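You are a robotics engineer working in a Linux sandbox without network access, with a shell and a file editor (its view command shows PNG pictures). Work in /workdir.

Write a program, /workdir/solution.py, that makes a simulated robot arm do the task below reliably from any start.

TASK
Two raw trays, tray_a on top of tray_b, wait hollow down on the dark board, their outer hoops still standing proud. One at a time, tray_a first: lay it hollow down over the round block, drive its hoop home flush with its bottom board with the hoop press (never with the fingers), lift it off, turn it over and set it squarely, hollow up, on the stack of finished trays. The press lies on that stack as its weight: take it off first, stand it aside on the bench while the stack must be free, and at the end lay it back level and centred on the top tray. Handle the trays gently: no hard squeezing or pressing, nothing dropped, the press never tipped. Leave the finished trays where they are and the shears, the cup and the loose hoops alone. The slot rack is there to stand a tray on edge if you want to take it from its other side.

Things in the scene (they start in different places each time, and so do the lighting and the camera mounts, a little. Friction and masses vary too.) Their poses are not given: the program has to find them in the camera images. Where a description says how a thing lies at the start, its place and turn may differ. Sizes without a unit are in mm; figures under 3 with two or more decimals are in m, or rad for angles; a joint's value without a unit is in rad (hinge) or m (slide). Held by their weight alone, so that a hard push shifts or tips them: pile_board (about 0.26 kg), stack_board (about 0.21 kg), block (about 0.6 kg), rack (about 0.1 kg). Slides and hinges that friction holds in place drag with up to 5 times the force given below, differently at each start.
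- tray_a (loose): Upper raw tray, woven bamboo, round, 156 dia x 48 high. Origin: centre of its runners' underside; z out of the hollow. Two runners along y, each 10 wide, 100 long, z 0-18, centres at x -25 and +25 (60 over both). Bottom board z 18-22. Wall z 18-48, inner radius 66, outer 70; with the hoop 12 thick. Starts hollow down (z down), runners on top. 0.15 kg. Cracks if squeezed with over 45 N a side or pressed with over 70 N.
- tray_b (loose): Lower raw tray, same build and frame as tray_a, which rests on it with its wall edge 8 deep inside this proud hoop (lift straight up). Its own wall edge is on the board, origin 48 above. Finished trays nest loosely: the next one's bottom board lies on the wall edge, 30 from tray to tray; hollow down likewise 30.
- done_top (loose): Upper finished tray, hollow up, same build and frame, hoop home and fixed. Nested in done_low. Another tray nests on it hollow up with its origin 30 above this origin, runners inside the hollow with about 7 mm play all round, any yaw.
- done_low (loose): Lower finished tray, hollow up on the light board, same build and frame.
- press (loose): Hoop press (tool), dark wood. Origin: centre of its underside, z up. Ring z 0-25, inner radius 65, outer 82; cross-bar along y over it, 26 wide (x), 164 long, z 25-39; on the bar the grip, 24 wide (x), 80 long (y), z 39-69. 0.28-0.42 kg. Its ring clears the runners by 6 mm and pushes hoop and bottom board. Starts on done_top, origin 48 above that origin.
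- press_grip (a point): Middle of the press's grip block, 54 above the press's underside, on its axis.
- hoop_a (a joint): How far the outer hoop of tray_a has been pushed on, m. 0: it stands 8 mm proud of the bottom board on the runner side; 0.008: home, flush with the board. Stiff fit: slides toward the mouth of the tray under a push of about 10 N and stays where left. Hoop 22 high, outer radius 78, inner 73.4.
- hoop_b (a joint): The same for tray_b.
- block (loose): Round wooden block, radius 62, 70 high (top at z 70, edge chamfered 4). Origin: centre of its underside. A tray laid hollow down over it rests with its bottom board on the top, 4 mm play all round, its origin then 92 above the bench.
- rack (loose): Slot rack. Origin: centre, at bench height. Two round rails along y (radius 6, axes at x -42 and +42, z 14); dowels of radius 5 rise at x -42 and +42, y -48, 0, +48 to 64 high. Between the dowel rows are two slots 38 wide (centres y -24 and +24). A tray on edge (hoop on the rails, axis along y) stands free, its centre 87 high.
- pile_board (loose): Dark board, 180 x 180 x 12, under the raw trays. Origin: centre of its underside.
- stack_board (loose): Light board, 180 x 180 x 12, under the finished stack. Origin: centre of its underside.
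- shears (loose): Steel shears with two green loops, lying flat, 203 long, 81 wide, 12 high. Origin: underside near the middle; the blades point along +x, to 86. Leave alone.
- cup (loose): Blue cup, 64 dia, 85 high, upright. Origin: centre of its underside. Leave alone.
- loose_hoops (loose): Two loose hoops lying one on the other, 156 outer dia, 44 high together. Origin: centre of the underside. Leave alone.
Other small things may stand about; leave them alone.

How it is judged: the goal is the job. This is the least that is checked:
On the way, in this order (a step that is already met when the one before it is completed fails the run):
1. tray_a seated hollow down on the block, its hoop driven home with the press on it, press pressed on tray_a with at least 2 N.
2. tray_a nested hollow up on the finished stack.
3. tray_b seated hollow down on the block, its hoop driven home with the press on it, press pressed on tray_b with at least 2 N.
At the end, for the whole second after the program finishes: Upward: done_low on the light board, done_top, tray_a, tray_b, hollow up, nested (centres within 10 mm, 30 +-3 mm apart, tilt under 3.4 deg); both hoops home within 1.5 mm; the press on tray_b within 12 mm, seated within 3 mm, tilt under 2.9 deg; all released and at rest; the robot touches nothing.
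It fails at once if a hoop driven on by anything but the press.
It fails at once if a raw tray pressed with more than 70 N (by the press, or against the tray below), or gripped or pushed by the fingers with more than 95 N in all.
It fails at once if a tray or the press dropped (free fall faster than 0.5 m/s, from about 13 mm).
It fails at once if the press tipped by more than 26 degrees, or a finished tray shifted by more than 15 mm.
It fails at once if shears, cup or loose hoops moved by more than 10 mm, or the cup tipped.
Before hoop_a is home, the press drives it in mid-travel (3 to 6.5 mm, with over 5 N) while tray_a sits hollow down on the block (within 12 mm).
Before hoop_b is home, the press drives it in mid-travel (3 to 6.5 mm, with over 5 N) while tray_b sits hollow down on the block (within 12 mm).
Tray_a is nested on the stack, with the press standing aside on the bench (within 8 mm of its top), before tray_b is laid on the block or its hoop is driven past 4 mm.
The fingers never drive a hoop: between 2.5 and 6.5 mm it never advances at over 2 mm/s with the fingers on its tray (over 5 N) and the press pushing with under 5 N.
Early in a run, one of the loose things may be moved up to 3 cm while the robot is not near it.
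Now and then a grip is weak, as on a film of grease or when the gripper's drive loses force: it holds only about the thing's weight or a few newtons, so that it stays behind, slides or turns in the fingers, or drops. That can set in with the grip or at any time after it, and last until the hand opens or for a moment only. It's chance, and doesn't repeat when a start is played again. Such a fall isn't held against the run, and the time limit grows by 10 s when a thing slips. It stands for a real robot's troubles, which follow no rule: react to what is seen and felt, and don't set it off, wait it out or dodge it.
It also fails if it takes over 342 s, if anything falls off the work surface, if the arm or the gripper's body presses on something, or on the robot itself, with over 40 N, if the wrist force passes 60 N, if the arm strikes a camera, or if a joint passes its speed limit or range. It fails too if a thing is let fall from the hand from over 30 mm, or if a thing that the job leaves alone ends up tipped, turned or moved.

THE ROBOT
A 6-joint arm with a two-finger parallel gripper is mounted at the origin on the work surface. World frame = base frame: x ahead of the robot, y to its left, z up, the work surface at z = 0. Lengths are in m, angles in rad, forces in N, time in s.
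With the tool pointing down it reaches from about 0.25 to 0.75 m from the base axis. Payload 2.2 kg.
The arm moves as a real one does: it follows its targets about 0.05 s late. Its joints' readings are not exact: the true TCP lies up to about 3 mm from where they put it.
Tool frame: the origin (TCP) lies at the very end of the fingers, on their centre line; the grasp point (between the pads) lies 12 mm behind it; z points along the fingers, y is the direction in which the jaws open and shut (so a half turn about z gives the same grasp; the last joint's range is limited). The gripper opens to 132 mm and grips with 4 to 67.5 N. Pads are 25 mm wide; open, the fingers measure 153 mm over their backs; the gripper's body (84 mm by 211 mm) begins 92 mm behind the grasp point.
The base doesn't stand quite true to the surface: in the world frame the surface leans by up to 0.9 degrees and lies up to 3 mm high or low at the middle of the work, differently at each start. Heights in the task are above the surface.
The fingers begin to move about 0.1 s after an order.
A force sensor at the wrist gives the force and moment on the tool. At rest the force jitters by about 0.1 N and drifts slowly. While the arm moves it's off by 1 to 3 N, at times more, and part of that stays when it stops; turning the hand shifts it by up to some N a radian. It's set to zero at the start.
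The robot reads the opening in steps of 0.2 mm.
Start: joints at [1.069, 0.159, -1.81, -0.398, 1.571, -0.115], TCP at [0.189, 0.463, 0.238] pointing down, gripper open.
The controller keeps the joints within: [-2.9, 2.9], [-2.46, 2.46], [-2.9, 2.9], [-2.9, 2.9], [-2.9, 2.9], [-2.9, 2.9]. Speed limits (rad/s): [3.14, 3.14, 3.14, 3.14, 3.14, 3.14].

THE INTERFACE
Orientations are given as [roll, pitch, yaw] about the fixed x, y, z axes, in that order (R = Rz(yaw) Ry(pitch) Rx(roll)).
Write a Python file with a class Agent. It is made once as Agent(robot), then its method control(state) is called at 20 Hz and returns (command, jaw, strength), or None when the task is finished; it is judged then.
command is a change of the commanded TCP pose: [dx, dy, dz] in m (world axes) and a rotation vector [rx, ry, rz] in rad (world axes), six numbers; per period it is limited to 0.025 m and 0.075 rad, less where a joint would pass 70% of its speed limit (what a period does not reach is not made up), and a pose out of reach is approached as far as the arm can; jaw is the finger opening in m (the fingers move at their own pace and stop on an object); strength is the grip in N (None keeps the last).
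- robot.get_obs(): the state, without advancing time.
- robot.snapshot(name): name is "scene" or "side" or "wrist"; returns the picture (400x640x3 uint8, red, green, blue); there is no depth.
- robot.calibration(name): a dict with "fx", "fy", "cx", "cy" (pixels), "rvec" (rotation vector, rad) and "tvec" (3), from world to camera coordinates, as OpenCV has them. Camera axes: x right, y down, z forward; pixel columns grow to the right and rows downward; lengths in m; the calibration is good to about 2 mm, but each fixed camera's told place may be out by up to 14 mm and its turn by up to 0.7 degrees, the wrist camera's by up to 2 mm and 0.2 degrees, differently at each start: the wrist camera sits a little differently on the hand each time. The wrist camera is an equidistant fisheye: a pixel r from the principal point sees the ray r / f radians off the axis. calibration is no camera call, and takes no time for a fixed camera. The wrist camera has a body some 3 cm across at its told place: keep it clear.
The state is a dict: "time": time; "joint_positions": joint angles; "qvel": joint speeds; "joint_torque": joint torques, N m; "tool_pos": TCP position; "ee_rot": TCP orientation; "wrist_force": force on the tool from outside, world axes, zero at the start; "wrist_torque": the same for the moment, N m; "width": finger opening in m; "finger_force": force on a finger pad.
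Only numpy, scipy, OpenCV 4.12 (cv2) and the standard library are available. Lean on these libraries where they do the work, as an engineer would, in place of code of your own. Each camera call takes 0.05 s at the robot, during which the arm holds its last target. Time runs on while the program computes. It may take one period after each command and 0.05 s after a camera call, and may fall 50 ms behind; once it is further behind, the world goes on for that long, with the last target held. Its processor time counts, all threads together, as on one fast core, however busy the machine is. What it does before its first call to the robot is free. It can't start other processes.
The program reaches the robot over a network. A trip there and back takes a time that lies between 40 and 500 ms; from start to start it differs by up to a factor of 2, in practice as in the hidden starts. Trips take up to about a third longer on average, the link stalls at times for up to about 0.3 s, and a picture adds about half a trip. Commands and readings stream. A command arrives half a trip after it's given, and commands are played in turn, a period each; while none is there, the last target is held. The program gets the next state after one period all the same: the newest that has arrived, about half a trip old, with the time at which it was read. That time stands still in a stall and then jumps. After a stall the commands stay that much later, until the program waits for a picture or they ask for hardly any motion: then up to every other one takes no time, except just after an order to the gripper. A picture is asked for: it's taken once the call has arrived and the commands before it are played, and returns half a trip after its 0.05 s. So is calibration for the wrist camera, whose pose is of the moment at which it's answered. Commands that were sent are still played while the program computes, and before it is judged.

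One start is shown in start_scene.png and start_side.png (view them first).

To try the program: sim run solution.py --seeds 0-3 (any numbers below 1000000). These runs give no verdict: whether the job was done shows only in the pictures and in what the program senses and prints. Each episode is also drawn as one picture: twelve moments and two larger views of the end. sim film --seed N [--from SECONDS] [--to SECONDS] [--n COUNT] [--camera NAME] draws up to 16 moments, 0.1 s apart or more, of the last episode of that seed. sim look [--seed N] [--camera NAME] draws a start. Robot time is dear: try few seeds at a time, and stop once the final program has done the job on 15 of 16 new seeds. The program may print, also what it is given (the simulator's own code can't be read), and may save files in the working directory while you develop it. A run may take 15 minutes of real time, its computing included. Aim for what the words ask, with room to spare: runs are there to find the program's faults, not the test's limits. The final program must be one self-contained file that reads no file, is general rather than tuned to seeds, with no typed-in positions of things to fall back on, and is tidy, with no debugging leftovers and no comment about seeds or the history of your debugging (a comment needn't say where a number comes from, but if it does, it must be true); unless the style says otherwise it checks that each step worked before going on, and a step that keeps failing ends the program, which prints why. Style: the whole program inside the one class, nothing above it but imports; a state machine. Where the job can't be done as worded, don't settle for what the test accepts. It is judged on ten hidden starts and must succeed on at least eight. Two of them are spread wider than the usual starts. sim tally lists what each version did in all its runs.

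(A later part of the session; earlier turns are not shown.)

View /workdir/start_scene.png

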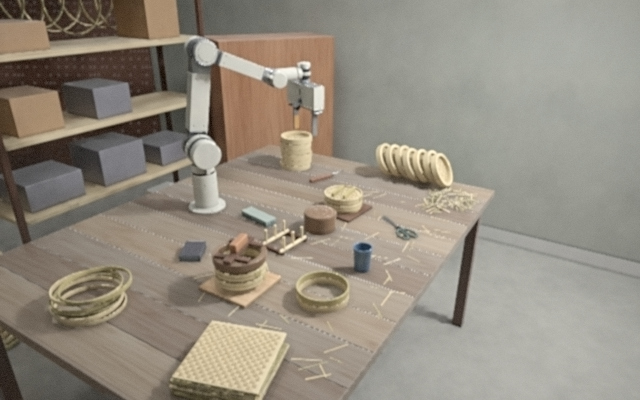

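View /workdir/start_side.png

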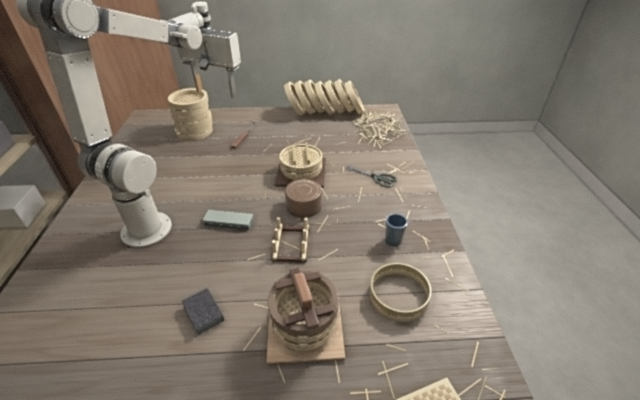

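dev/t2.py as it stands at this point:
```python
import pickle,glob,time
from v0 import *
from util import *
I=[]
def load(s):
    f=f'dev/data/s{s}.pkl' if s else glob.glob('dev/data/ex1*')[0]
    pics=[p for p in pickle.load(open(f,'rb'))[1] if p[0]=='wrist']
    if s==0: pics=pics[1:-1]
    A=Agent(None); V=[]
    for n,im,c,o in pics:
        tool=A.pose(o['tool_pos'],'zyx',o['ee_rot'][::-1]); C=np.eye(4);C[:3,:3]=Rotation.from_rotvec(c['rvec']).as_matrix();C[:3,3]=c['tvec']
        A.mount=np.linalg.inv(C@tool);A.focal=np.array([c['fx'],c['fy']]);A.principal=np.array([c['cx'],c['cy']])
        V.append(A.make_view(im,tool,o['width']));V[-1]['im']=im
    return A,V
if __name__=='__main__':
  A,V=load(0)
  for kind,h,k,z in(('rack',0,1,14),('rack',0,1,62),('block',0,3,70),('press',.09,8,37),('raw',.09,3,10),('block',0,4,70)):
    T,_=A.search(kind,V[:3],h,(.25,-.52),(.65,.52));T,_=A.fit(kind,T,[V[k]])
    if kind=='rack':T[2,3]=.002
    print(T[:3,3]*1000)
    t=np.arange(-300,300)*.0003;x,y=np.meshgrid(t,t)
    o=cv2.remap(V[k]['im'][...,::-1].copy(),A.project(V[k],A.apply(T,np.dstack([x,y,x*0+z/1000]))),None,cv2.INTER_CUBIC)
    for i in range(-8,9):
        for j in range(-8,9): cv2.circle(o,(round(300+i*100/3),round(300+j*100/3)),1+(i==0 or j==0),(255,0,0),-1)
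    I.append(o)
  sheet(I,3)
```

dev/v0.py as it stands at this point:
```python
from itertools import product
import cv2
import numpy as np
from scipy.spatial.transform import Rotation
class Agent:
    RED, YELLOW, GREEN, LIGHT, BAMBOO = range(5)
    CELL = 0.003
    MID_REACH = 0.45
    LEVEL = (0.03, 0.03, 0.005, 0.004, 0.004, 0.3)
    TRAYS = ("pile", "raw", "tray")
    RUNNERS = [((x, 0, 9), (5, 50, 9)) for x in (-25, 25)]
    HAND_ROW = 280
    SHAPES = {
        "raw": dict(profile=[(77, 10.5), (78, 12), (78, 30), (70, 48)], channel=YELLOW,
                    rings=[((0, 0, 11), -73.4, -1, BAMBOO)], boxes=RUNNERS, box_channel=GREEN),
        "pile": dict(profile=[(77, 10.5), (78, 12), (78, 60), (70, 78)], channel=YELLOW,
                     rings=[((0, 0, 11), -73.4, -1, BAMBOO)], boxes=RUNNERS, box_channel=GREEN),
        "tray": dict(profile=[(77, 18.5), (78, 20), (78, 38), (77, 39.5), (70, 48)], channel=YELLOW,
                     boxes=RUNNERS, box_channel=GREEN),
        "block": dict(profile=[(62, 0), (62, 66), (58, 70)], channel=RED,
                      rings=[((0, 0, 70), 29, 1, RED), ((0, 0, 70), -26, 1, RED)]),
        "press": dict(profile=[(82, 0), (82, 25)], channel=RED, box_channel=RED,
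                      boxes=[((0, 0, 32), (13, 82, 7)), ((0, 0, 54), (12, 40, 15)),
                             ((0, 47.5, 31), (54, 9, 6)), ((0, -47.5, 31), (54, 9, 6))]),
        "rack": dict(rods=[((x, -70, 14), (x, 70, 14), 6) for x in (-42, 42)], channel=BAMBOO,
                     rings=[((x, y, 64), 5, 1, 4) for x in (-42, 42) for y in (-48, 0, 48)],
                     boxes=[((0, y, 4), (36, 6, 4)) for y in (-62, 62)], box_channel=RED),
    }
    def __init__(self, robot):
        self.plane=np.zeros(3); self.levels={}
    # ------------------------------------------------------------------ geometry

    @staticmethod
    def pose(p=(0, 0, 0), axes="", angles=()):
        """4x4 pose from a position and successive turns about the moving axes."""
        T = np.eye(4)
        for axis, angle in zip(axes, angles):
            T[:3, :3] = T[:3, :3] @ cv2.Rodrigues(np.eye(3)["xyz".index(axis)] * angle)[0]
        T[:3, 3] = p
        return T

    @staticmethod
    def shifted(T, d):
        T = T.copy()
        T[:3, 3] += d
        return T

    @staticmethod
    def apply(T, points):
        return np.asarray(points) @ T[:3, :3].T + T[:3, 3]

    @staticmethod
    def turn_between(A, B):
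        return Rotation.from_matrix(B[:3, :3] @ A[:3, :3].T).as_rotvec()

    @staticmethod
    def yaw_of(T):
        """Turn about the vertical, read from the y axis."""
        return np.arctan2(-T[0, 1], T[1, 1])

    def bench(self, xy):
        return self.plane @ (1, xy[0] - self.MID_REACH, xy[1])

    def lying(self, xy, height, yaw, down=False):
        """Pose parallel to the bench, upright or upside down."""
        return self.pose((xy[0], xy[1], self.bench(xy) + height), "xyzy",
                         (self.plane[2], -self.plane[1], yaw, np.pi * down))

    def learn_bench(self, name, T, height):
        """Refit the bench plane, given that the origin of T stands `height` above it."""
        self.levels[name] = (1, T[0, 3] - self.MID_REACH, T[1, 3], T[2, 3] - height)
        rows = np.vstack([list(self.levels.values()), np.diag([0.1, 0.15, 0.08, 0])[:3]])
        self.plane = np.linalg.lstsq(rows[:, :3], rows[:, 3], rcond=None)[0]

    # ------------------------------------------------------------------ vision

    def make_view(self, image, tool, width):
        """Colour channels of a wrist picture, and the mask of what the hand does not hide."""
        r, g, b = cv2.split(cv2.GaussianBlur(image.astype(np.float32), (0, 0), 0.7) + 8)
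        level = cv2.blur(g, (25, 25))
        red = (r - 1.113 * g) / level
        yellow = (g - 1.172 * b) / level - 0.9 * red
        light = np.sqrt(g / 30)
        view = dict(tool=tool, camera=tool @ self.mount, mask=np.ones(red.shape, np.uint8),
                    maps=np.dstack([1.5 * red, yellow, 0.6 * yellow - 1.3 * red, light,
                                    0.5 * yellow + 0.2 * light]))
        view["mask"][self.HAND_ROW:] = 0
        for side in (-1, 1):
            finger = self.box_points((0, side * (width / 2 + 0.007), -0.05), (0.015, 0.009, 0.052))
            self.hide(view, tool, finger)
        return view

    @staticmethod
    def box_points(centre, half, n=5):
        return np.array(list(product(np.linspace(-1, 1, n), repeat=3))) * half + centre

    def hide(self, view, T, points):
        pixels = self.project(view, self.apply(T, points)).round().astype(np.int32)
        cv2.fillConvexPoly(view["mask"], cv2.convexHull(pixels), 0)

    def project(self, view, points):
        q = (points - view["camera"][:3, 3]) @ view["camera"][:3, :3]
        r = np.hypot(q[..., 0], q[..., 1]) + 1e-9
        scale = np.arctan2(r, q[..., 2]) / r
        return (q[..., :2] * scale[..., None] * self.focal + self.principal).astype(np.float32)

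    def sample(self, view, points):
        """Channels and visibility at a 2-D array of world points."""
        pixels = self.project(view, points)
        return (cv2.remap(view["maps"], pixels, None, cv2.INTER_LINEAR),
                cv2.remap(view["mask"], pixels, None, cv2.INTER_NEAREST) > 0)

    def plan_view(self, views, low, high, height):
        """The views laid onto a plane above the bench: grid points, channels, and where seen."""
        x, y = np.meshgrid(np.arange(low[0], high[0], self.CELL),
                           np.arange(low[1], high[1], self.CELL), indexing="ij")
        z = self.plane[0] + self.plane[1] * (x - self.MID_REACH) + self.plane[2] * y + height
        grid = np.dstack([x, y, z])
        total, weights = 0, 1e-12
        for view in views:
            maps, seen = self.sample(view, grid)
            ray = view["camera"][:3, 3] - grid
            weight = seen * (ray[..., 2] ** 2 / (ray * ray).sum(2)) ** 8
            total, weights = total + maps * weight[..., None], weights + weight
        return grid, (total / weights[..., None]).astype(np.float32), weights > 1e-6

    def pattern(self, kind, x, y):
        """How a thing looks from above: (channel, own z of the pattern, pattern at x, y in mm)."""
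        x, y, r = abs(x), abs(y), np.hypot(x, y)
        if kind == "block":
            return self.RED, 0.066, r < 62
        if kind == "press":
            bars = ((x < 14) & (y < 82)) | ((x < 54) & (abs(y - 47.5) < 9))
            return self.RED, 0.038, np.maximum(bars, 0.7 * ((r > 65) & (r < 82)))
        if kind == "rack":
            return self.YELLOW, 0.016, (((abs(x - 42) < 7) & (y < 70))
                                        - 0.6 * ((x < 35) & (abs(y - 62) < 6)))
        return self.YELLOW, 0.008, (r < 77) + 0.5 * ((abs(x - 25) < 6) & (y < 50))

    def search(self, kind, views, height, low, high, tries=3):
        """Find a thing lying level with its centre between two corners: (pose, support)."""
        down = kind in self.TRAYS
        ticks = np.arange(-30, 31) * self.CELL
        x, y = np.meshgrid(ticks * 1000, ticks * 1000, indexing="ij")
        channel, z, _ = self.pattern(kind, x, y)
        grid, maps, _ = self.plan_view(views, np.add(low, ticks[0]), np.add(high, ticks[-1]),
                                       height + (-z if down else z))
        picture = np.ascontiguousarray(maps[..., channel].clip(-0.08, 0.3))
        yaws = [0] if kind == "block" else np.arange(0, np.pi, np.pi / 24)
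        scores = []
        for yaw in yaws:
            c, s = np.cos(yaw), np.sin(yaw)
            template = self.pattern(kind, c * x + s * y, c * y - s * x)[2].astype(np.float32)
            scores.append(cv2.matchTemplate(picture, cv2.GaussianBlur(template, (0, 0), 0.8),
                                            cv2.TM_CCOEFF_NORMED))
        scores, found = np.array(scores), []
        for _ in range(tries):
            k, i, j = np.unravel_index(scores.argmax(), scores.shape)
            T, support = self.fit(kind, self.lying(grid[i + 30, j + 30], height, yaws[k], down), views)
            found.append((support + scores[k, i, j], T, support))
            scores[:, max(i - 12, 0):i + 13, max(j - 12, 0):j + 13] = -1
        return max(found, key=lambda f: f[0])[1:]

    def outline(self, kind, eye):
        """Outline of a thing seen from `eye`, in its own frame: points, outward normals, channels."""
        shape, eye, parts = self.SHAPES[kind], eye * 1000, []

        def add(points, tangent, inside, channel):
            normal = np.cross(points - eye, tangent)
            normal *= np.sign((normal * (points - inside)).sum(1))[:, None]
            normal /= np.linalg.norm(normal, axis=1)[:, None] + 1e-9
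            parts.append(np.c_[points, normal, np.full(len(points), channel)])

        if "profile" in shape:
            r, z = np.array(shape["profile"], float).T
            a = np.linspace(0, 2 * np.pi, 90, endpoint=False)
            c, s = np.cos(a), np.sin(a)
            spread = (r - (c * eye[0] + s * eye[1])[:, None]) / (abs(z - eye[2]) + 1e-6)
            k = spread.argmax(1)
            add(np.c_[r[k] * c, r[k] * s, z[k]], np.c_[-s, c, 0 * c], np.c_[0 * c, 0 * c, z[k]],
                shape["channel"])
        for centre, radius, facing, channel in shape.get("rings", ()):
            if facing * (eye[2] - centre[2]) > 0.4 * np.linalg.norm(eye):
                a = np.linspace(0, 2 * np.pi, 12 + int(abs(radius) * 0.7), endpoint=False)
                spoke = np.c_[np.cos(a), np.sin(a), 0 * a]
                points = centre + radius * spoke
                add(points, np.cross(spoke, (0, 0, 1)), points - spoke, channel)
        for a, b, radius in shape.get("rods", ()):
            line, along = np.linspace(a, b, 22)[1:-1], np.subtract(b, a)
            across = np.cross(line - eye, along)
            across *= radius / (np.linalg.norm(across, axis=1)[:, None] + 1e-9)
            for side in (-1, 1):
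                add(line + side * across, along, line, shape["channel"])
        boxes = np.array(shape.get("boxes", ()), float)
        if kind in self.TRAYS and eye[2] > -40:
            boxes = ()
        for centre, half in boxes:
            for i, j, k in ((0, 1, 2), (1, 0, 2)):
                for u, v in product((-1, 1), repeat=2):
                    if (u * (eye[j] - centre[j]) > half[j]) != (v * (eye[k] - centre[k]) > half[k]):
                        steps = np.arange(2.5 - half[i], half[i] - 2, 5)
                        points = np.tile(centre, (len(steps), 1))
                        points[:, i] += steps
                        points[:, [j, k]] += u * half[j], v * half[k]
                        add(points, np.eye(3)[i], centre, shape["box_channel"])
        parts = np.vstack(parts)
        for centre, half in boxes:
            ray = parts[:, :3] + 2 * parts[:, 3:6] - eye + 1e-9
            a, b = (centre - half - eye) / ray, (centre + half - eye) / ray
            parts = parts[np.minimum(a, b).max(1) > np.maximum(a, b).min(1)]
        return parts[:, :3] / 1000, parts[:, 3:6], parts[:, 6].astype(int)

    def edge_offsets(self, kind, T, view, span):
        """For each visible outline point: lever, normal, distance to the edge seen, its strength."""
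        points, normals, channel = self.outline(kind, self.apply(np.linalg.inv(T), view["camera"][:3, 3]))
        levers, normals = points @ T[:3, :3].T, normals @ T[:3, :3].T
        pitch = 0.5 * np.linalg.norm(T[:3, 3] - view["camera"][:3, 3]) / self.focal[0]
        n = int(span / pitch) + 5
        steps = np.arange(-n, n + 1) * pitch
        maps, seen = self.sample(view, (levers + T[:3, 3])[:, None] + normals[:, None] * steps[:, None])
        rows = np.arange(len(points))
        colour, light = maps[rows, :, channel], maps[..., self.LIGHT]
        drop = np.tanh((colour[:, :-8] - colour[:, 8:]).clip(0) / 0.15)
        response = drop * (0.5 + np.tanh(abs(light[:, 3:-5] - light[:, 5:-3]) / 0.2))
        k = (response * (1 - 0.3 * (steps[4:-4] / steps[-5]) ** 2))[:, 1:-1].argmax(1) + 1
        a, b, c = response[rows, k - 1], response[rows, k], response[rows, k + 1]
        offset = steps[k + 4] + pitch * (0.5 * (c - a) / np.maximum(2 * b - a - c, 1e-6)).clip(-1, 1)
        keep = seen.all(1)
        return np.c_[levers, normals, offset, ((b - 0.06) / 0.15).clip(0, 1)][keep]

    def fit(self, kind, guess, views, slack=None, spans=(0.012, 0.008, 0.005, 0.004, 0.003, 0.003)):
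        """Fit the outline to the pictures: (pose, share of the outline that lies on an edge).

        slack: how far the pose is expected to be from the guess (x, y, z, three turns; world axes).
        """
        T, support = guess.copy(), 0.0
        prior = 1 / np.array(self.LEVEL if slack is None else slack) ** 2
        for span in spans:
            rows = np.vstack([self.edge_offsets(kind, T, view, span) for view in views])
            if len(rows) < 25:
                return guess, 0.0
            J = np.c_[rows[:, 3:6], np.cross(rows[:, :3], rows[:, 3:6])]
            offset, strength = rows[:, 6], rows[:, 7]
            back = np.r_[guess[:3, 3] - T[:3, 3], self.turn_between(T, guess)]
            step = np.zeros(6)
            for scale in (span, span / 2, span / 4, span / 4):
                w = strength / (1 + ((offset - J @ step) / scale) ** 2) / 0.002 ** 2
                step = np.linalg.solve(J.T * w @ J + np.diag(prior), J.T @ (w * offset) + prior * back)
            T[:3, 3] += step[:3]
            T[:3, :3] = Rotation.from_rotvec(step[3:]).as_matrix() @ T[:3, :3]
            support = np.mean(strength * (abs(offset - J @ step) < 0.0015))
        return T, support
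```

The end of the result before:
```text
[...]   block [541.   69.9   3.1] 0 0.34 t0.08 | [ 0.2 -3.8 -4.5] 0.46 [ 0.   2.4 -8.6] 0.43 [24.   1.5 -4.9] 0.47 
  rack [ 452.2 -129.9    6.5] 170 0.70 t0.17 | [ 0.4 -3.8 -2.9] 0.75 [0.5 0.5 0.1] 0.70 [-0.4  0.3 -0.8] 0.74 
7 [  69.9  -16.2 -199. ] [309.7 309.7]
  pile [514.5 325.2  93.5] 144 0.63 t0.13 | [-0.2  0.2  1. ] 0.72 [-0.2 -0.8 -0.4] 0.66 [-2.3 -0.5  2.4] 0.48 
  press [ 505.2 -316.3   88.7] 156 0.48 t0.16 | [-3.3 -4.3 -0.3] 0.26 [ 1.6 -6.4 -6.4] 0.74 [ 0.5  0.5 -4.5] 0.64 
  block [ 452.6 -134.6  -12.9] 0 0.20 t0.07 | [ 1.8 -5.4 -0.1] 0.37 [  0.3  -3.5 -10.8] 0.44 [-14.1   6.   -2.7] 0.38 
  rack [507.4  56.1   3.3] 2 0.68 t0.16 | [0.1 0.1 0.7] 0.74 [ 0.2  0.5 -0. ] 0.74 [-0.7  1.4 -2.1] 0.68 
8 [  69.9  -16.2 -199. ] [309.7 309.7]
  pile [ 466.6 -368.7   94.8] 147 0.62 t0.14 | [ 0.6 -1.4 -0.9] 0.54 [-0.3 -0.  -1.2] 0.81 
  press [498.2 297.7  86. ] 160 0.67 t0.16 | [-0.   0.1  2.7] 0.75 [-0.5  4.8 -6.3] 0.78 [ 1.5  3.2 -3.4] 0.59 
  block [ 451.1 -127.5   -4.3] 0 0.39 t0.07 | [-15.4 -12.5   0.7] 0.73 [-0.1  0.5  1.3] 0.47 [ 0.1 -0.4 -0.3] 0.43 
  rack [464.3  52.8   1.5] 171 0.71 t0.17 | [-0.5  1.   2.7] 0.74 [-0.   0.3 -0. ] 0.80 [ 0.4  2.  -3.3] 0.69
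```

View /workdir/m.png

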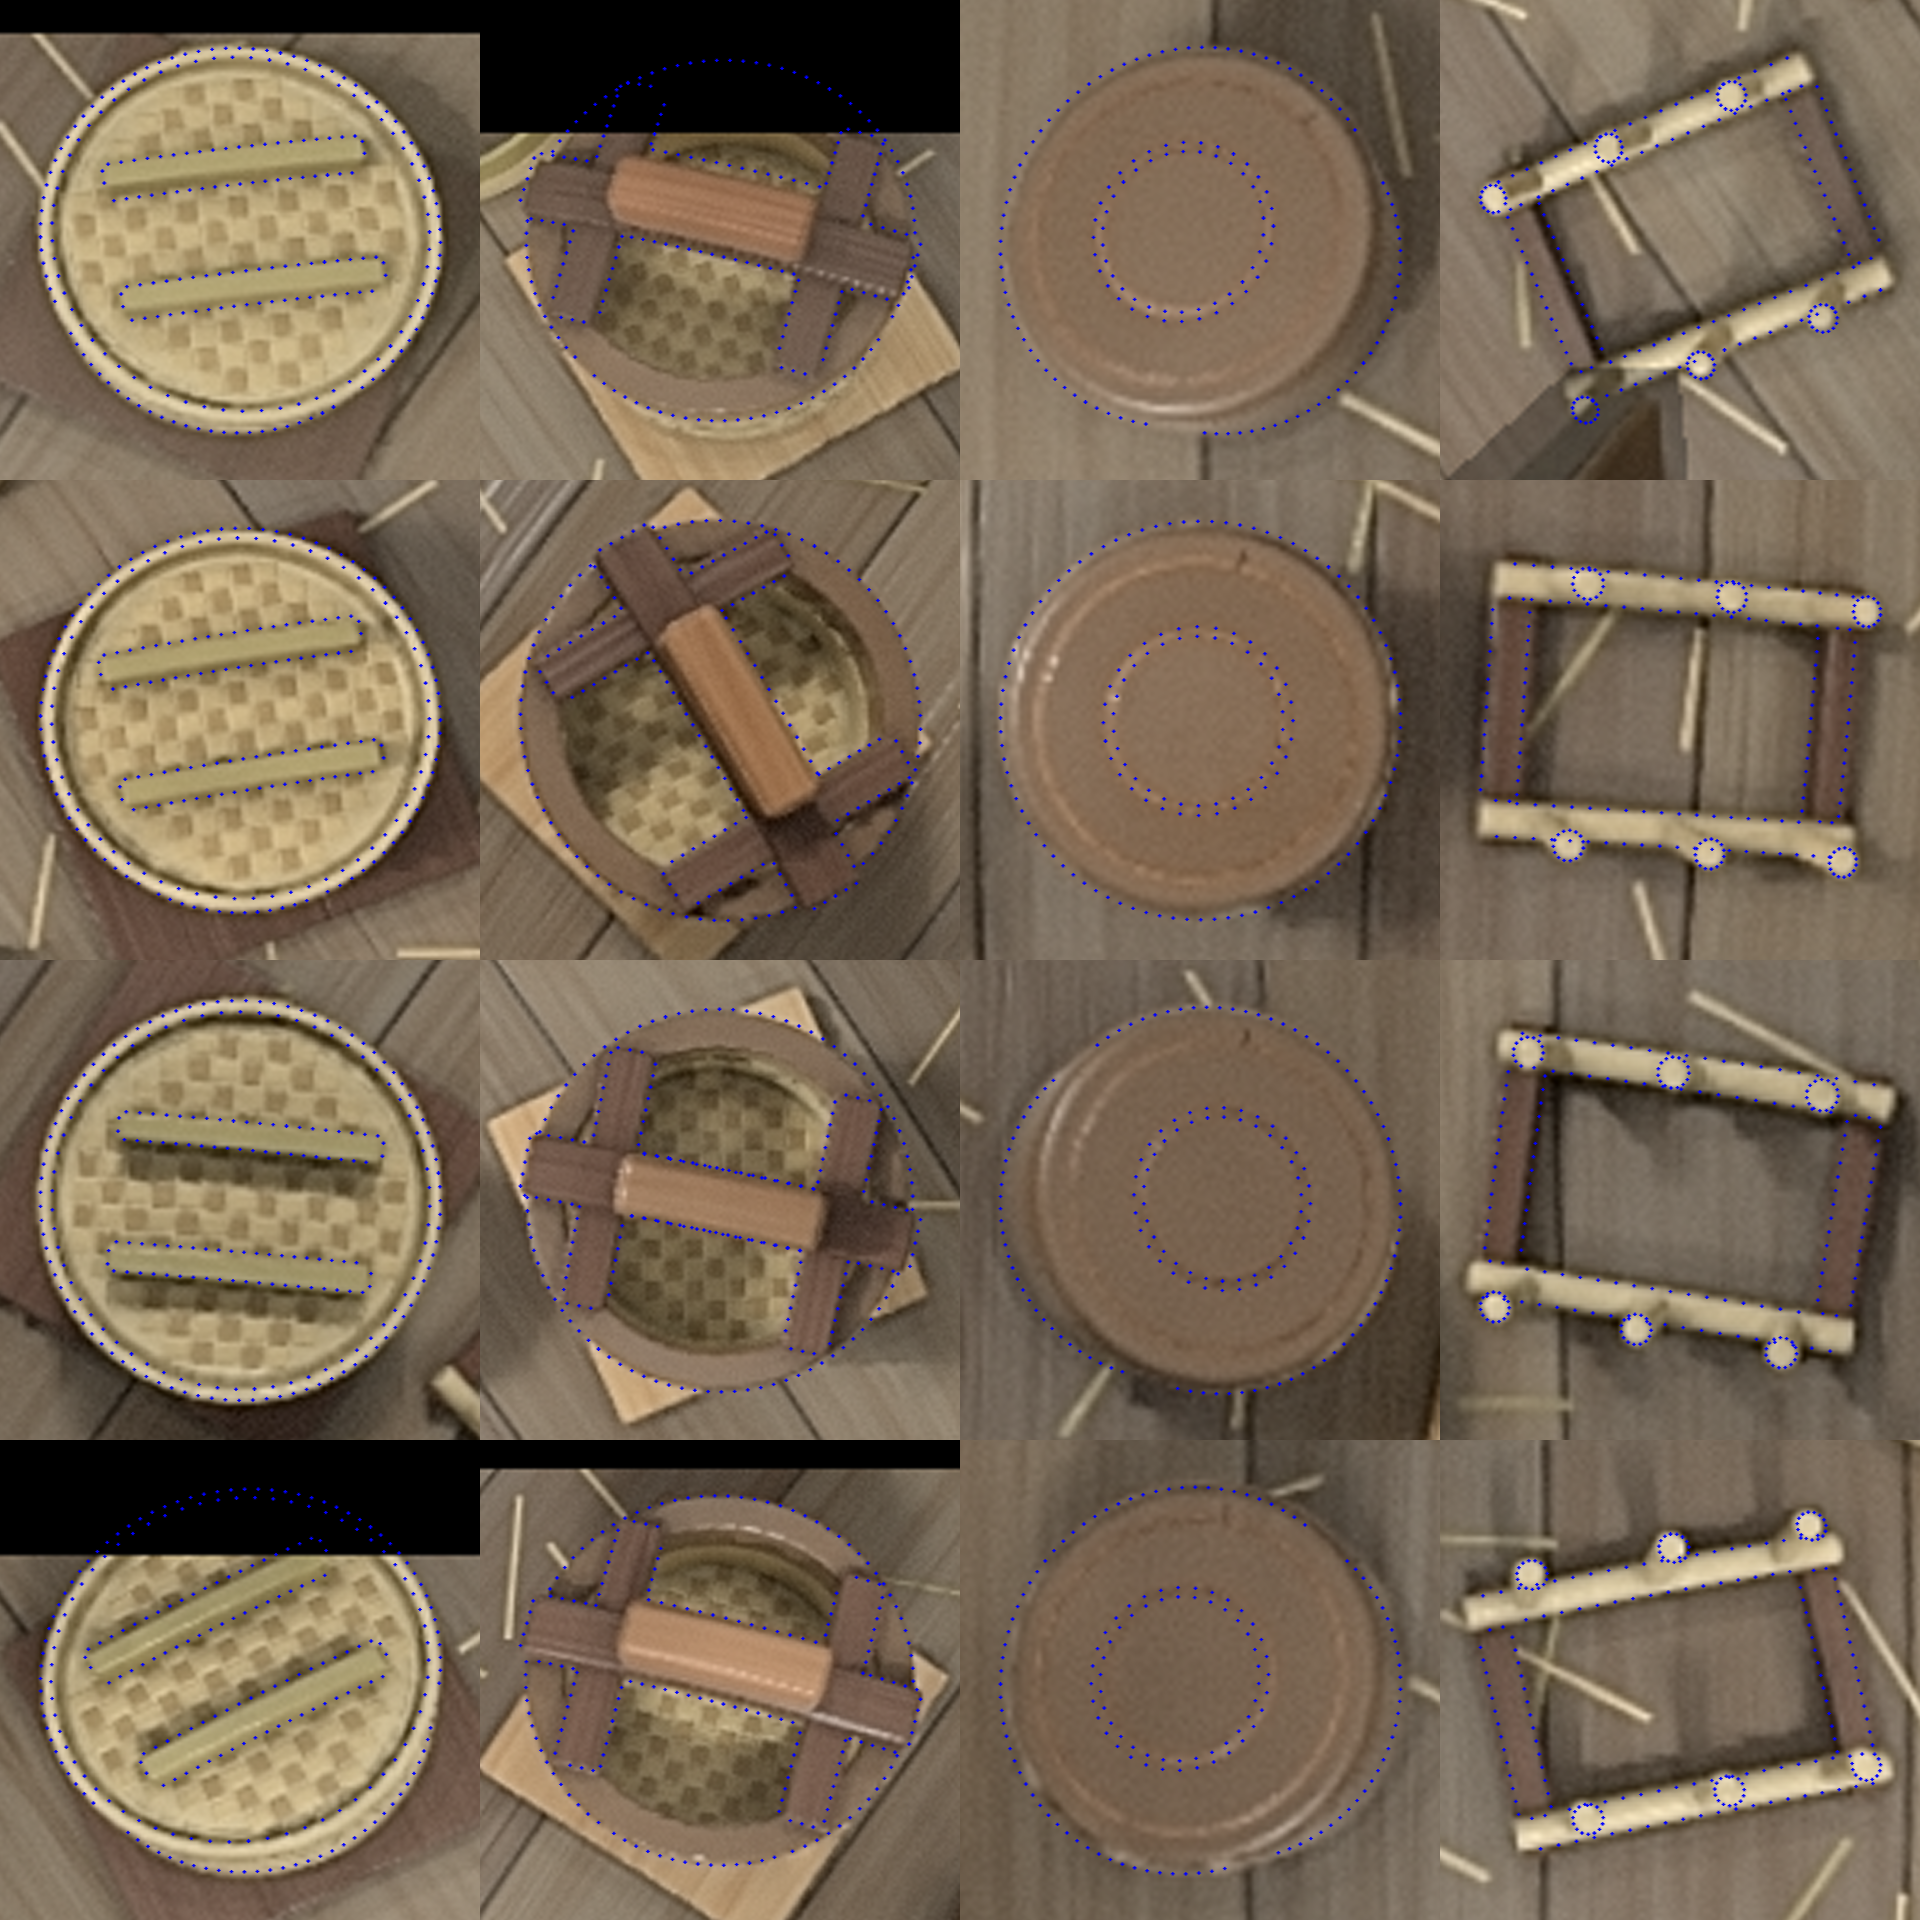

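```bash
cd /workdir; python3 - <<'E'
s=open('dev/vision.txt').read()
s=s.replace('''            k = spread.argmax(1)
''','''            k = spread.argmax(1)
            clear = z[k] >= shape.get("faint_below", -np.inf)
            k, c, s = k[clear], c[clear], s[clear]
''')
open('dev/vision.txt','w').write(s)
s=open('dev/head0.txt').read()
s=s.replace('''(62, 66), (58, 70)], channel=RED,
                      rings=[((0, 0, 70), 29, 1, RED), ((0, 0, 70), -26, 1, RED)]''','''(61, 66), (58, 69.5)], faint_below=60, channel=RED,
                      rings=[((0, 0, 70), r, 1, RED) for r in (-25.5, 29.5, -48, 52)]''')
open('dev/head0.txt','w').write(s)
E
cat dev/head0.txt dev/vision.txt > dev/v0.py
cat > dev/t3.py <<'E'
from t2 import *
I=[]
for s in range(9):
    A,V=load(s)
    for kind,h in(('pile',.09),('press',.09),('rack',0)):
        T,sup=A.search(kind,V[:3],h,(.25,-.52),(.65,.52));A.learn_bench(kind,T,h)
    A.LEVEL=(.03,.03,.0002,.002,.002,.3)
    T,sup=A.search('block',V[:3],0,(.25,-.52),(.65,.52))
    print(A.plane*1000,T[:3,3]*1000,'%.2f'%sup,end=' | ')
    for v in V:
        T1,s1=A.fit('block',A.shifted(T,(.003,-.003,0)),[v]); d=np.linalg.norm((v['camera']-T)[:2,3])
        if s1>0 and d<.32:
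            print((T1-T)[:2,3]*1000,'%.2f d%.2f'%(s1,d),end=' ');I.append(draw(A,v['im'],v,'block',T1,300))
    print()
sheet(I,6)
E
python3 dev/t3.py
```

View /workdir/m.png

```text
Traceback (most recent call last):
  File "/workdir/dev/t3.py", line 1, in <module>
    from t2 import *
  File "/workdir/dev/t2.py", line 2, in <module>
    from v0 import *
  File "/workdir/dev/v0.py", line 5, in <module>
    class Agent:
  File "/workdir/dev/v0.py", line 21, in Agent
    rings=[((0, 0, 70), r, 1, RED) for r in (-25.5, 29.5, -48, 52)]),
                              ^^^
NameError: name 'RED' is not defined
```

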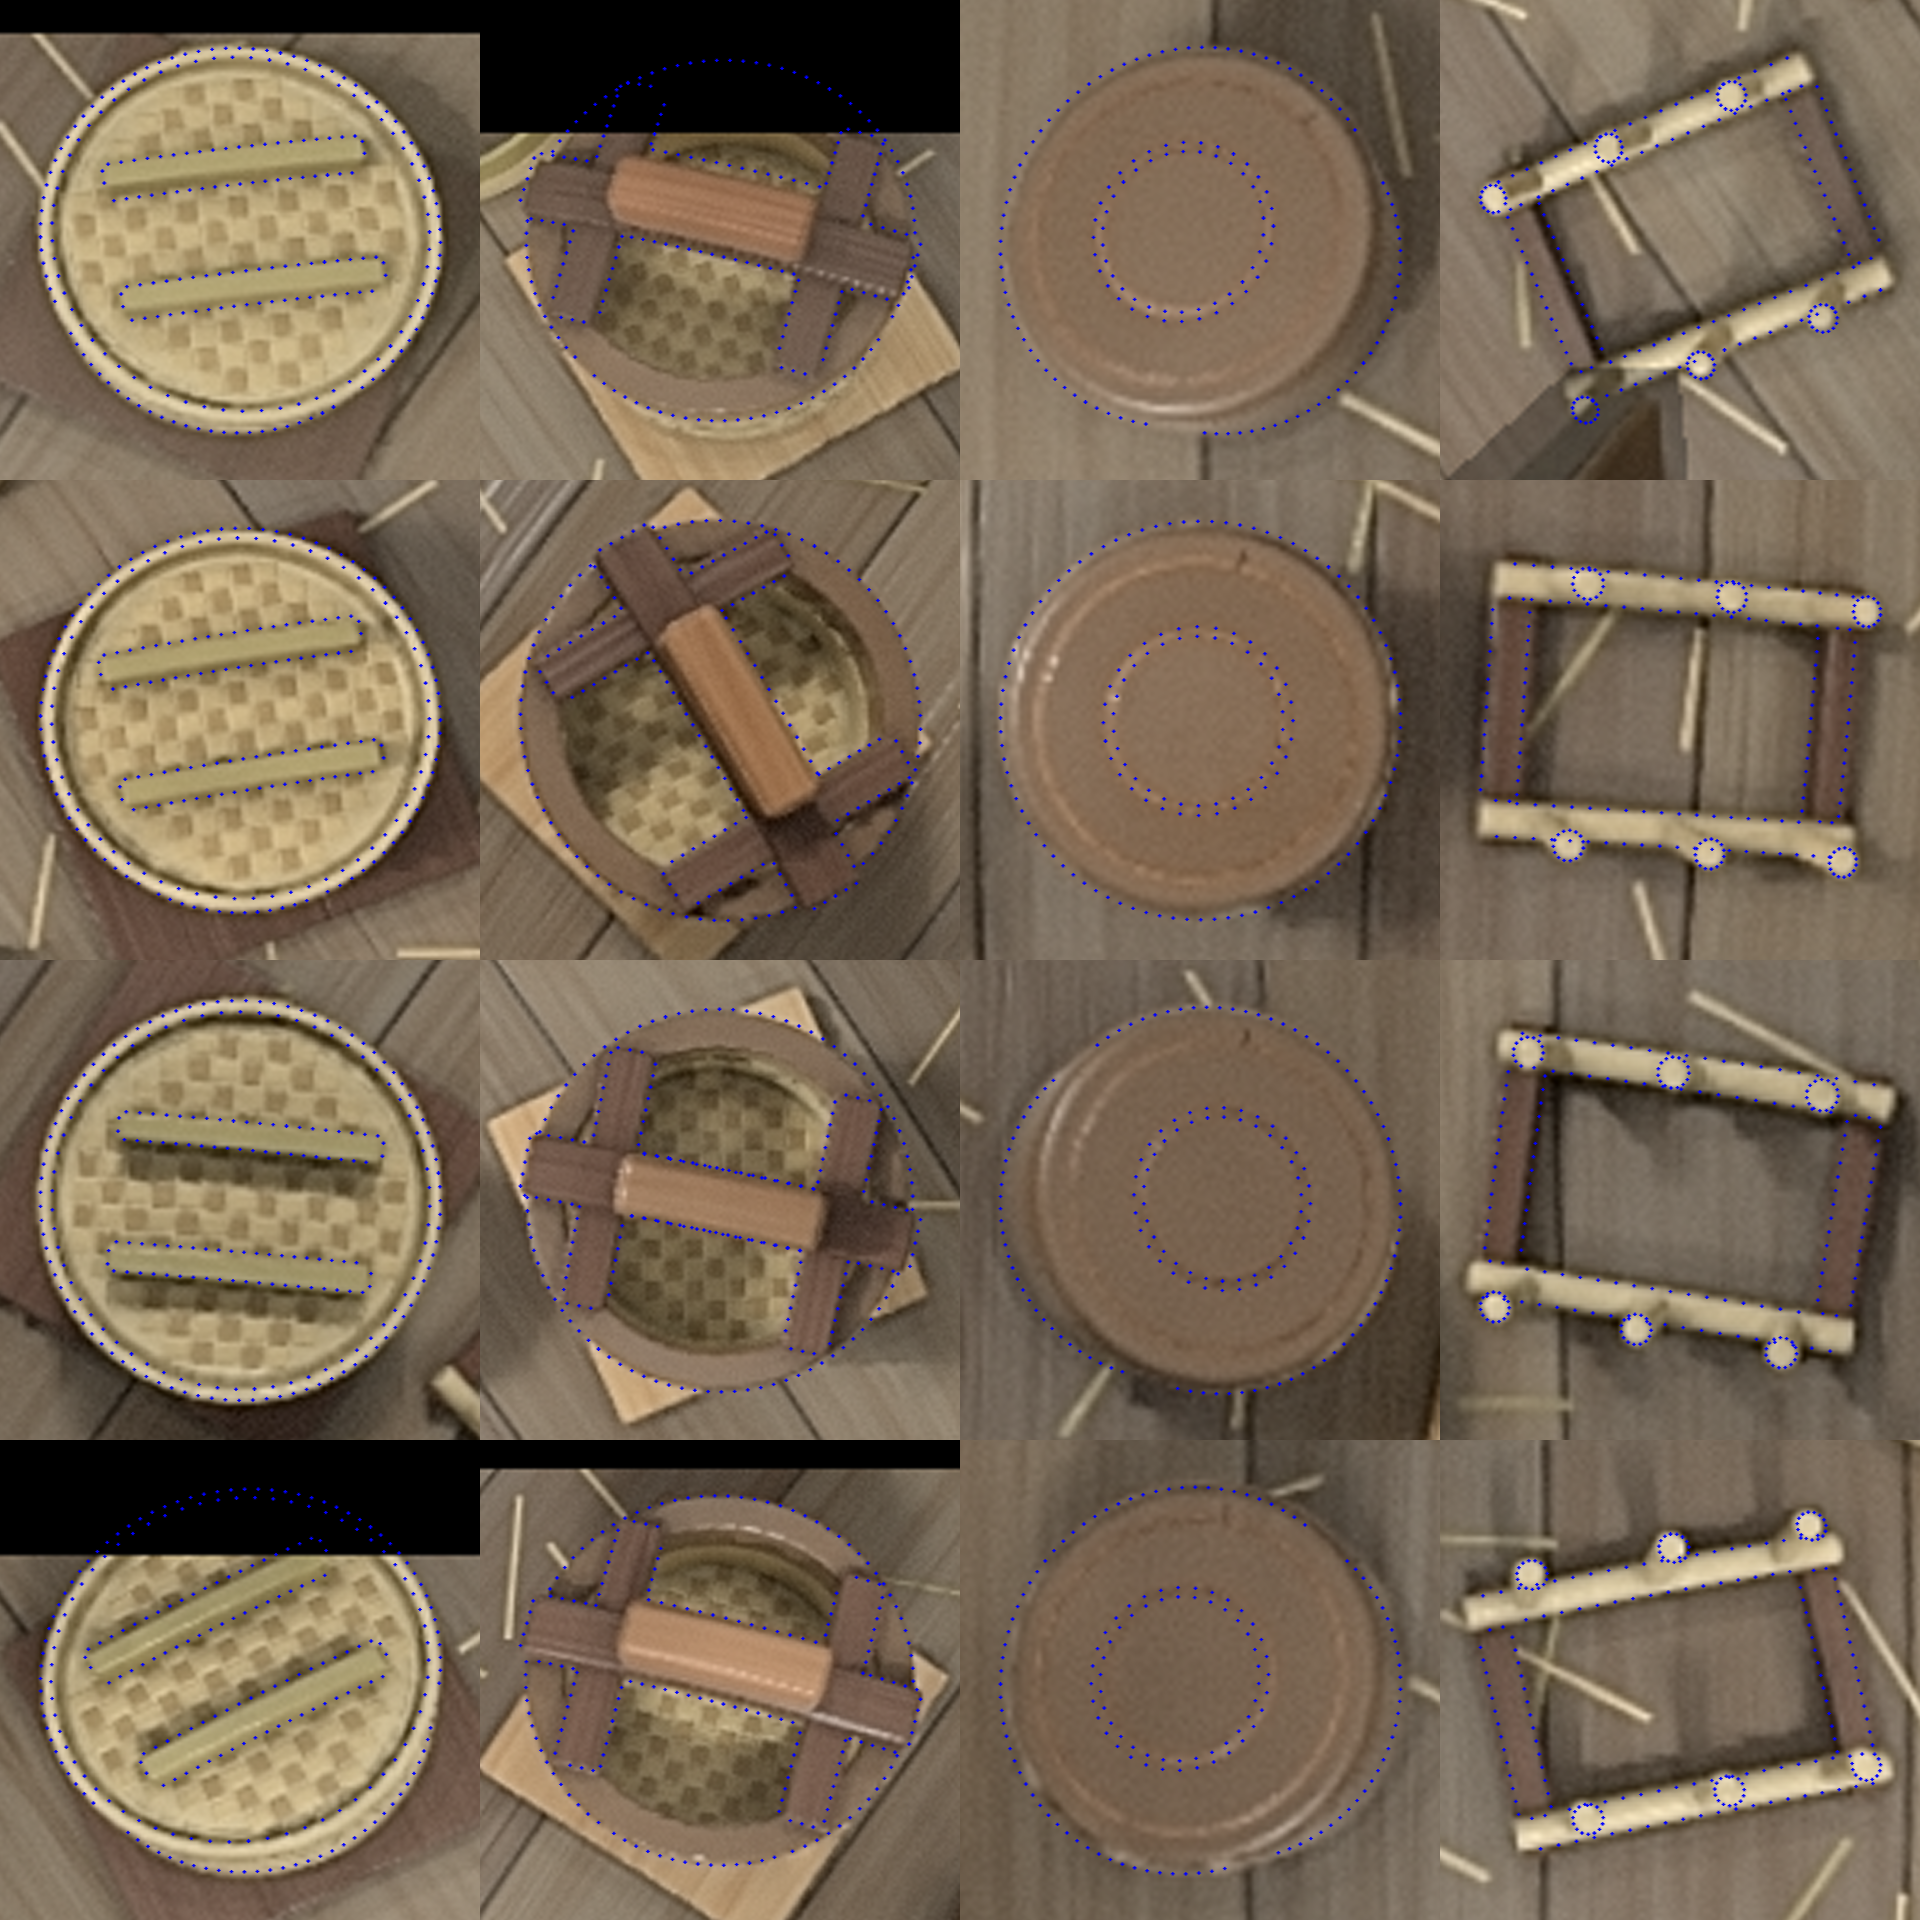

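```bash
cd /workdir; python3 - <<'E'
s=open('dev/vision.txt').read()
s=s.replace("radius, facing, channel in","radius, facing in").replace("points - spoke, channel)",'points - spoke, shape["ring_channel"])')
open('dev/vision.txt','w').write(s)
s=open('dev/head0.txt').read()
s=s.replace(", -1, BAMBOO)],",", -1)], ring_channel=BAMBOO,").replace("rings=[((0, 0, 70), r, 1, RED)","ring_channel=RED, rings=[((0, 0, 70), r, 1)").replace("rings=[((x, y, 64), 5, 1, 4)","ring_channel=BAMBOO, rings=[((x, y, 64), 5, 1)")
open('dev/head0.txt','w').write(s)
E
cat dev/head0.txt dev/vision.txt > dev/v0.py; rm m.png; python3 dev/t3.py
```

View /workdir/m.png

```text
[ 3.7 -1.3 -0.8] [ 478.6 -106.4    3.7] 0.37 | [-0.5 -0. ] 0.58 d0.13 [ 0.8 -0. ] 0.40 d0.14 [1.2 2.8] 0.69 d0.13 [1.5 1.2] 0.71 d0.11 [ 5.1 -0.3] 0.45 d0.31 [-2.8  4. ] 0.41 d0.24 
[ 2.3 -5.1 -5.7] [563.3 124.7   1. ] 0.25 | [-3.5  5.1] 0.13 d0.26 [-1.3  1.1] 0.38 d0.14 
[ 0.4  0.7 -2.6] [471.7  48.1   0.3] 0.27 | [-10.7  -8.9] 0.27 d0.29 [0.8 2.5] 0.49 d0.03 
[-3.6  1.6  0.3] [ 509.5 -111.5   -3.5] 0.28 | [ 0.5 -0.7] 0.36 d0.13 [-0.2  0.3] 0.44 d0.21 
[  1.5   0.6 -12.5] [509.3 136.6  -0.1] 0.21 | [-14.7   7.5] 0.34 d0.22 [ 2.2 -1.5] 0.37 d0.12 
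[-3.2  2.9  5.8] [ 552.1 -116.3   -3.6] 0.19 | [-0.9  0.6] 0.33 d0.15 [ 1.3 -4.6] 0.09 d0.23 
[  4.5  -4.2 -10.1] [539.2  68.9   3.4] 0.25 | [ 0.9 -2. ] 0.27 d0.29 [-0.7  0.8] 0.42 d0.08 
[ 1.7 -0.1  7.4] [ 455.  -127.6    0.8] 0.15 | [1.2 3. ] 0.39 d0.15 [-15.2  -5.5] 0.15 d0.18 
[  0.9  -1.8 -12.1] [ 448.9 -129.5    2.4] 0.28 | [ 0.1 -0.3] 0.37 d0.15 [ 1.8 -0.1] 0.26 d0.18
```

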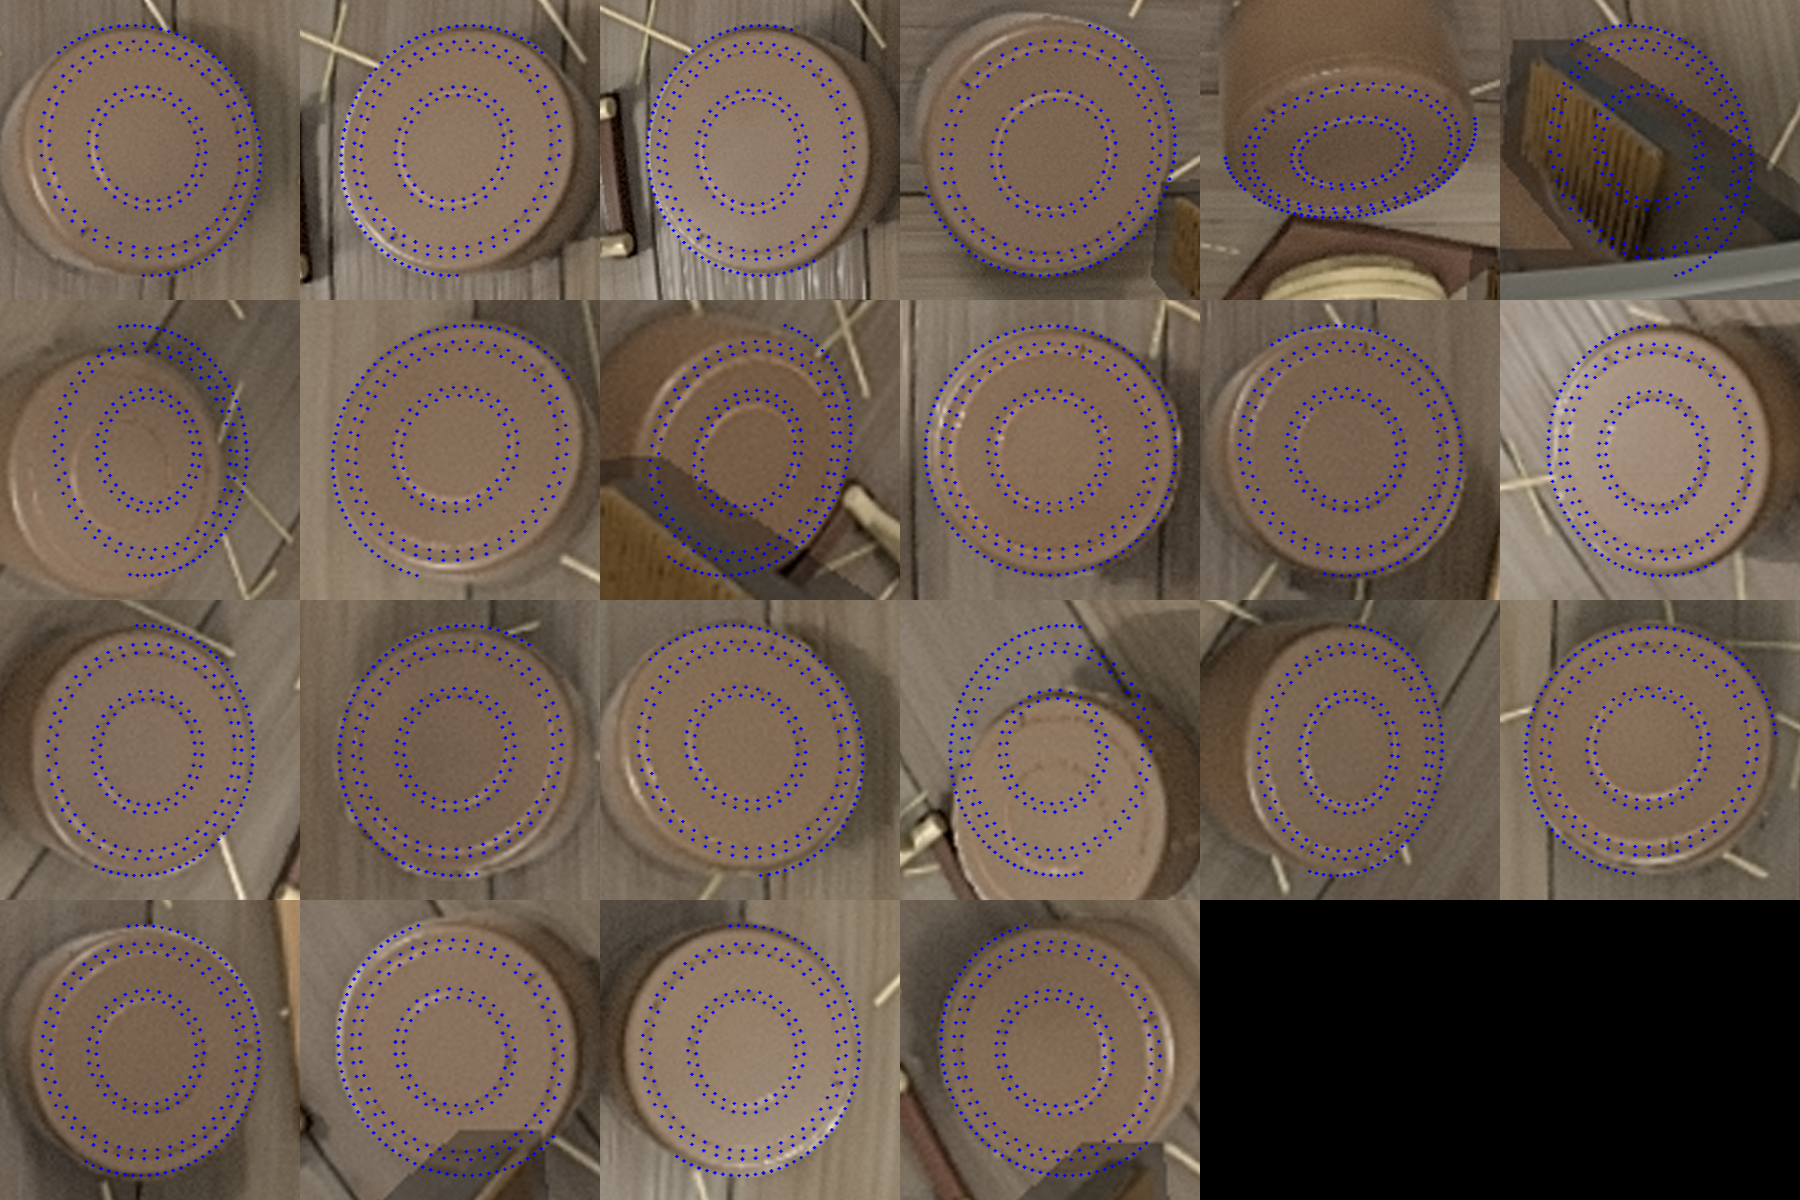

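```bash
cd /workdir; python3 - <<'E'
s=open('dev/vision.txt').read()
s=s.replace('''            clear = z[k] >= shape.get("faint_below", -np.inf)
            k, c, s = k[clear], c[clear], s[clear]
''','')
s=s.replace("def plan_view(self, views, low, high, height):","def plan_view(self, views, low, high, height, cell=CELL):").replace("high[0], self.CELL","high[0], cell").replace("high[1], self.CELL","high[1], cell")
s=s.replace('''            T, support = self.fit(kind, self.lying(grid[i + 30, j + 30], height, yaws[k], down), views)
''','''            T = self.lying(grid[i + 30, j + 30], height, yaws[k], down)
            T, support = self.fit_block(T, views) if kind == "block" else self.fit(kind, T, views)
''')
s+='''
    def fit_block(self, guess, views):
        """Centre of the circles turned into the block's top, near the guess: (pose, support)."""
        xy = guess[:2, 3]
        grid, maps, _ = self.plan_view(views, xy - 0.11, xy + 0.11, 0.0695, cell=0.001)
        field = 0
        for channel in (self.RED, self.LIGHT):
            gx, gy = np.gradient(maps[..., channel])
            field = field + (gx + 1j * gy) ** 2 / (gx ** 2 + gy ** 2 + 0.006 ** 2)
        x, y = np.mgrid[-66:67, -66:67]
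        r = np.hypot(x, y)
        rings = sum(np.exp(-((r - radius) / 2.2) ** 2) for radius in (27.5, 50, 60))
        kernel = rings * np.exp(2j * np.arctan2(y, x)) / rings.sum()
        score = cv2.matchTemplate(*(np.dstack([a.real, a.imag]).astype(np.float32)
                                    for a in (field, kernel)), cv2.TM_CCORR)
        weight = (score - 0.85 * score.max()).clip(0) + 1e-12
        centre = np.average(grid[66:-66, 66:-66].reshape(-1, 3), 0, weight.ravel())
        return self.lying(centre, 0, 0), float(score.max())
'''
open('dev/vision.txt','w').write(s)
s=open('dev/t3.py').read().replace("A.fit('block',A.shifted(T,(.003,-.003,0))","A.fit_block(A.shifted(T,(.02,-.02,0))")
open('dev/t3.py','w').write(s)
E
cat dev/head0.txt dev/vision.txt > dev/v0.py; rm m.png; python3 dev/t3.py
```

```text
[ 3.7 -1.3 -0.8] [ 476.9 -105.1    3.7] 1.15 | [-0.4  1.7] 1.14 d0.13 [ 1.2 -1.5] 1.07 d0.14 [3.1 1.3] 1.11 d0.13 [1.6 1.9] 1.16 d0.10 [5.7 1.6] 0.96 d0.31 [-3.5 -0.1] 0.19 d0.24 
[ 2.3 -5.1 -5.7] [562.6 124.4   1. ] 0.93 | [-21.7  12.4] 0.92 d0.26 [-0.4  0.2] 1.05 d0.14 
[ 0.4  0.7 -2.6] [472.1  49.1   0.3] 0.96 | [-14.6 -10.5] 0.54 d0.29 [-0.   0.6] 1.01 d0.03 
[-3.6  1.6  0.3] [ 508.8 -111.4   -3.5] 1.01 | [-0.5 -0.9] 0.95 d0.13 [-0.2 -0.3] 0.98 d0.21 
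[  1.5   0.6 -12.5] [509.4 136.2  -0.1] 0.78 | [-16.1   9.3] 0.92 d0.22 [ 0.4 -0.9] 0.94 d0.12 
[-3.2  2.9  5.8] [ 551.8 -113.4   -3.5] 0.76 | [-0.4  0.2] 1.00 d0.15 [-22.6  11.9] 0.93 d0.23 
[  4.5  -4.2 -10.1] [540.   69.5   3.4] 1.05 | [ 1.1 -1.1] 0.86 d0.29 [ 0.  -0.1] 1.07 d0.08 
[ 1.7 -0.1  7.4] [ 454.1 -126.     0.8] 0.80 | [0.9 0.8] 1.04 d0.14 [-13.2  -8.1] 0.81 d0.18 
[  0.9  -1.8 -12.1] [ 449.7 -127.     2.4] 0.95 | [-0.2 -0.4] 0.94 d0.15 [ 0.7 -1.8] 0.84 d0.18
```

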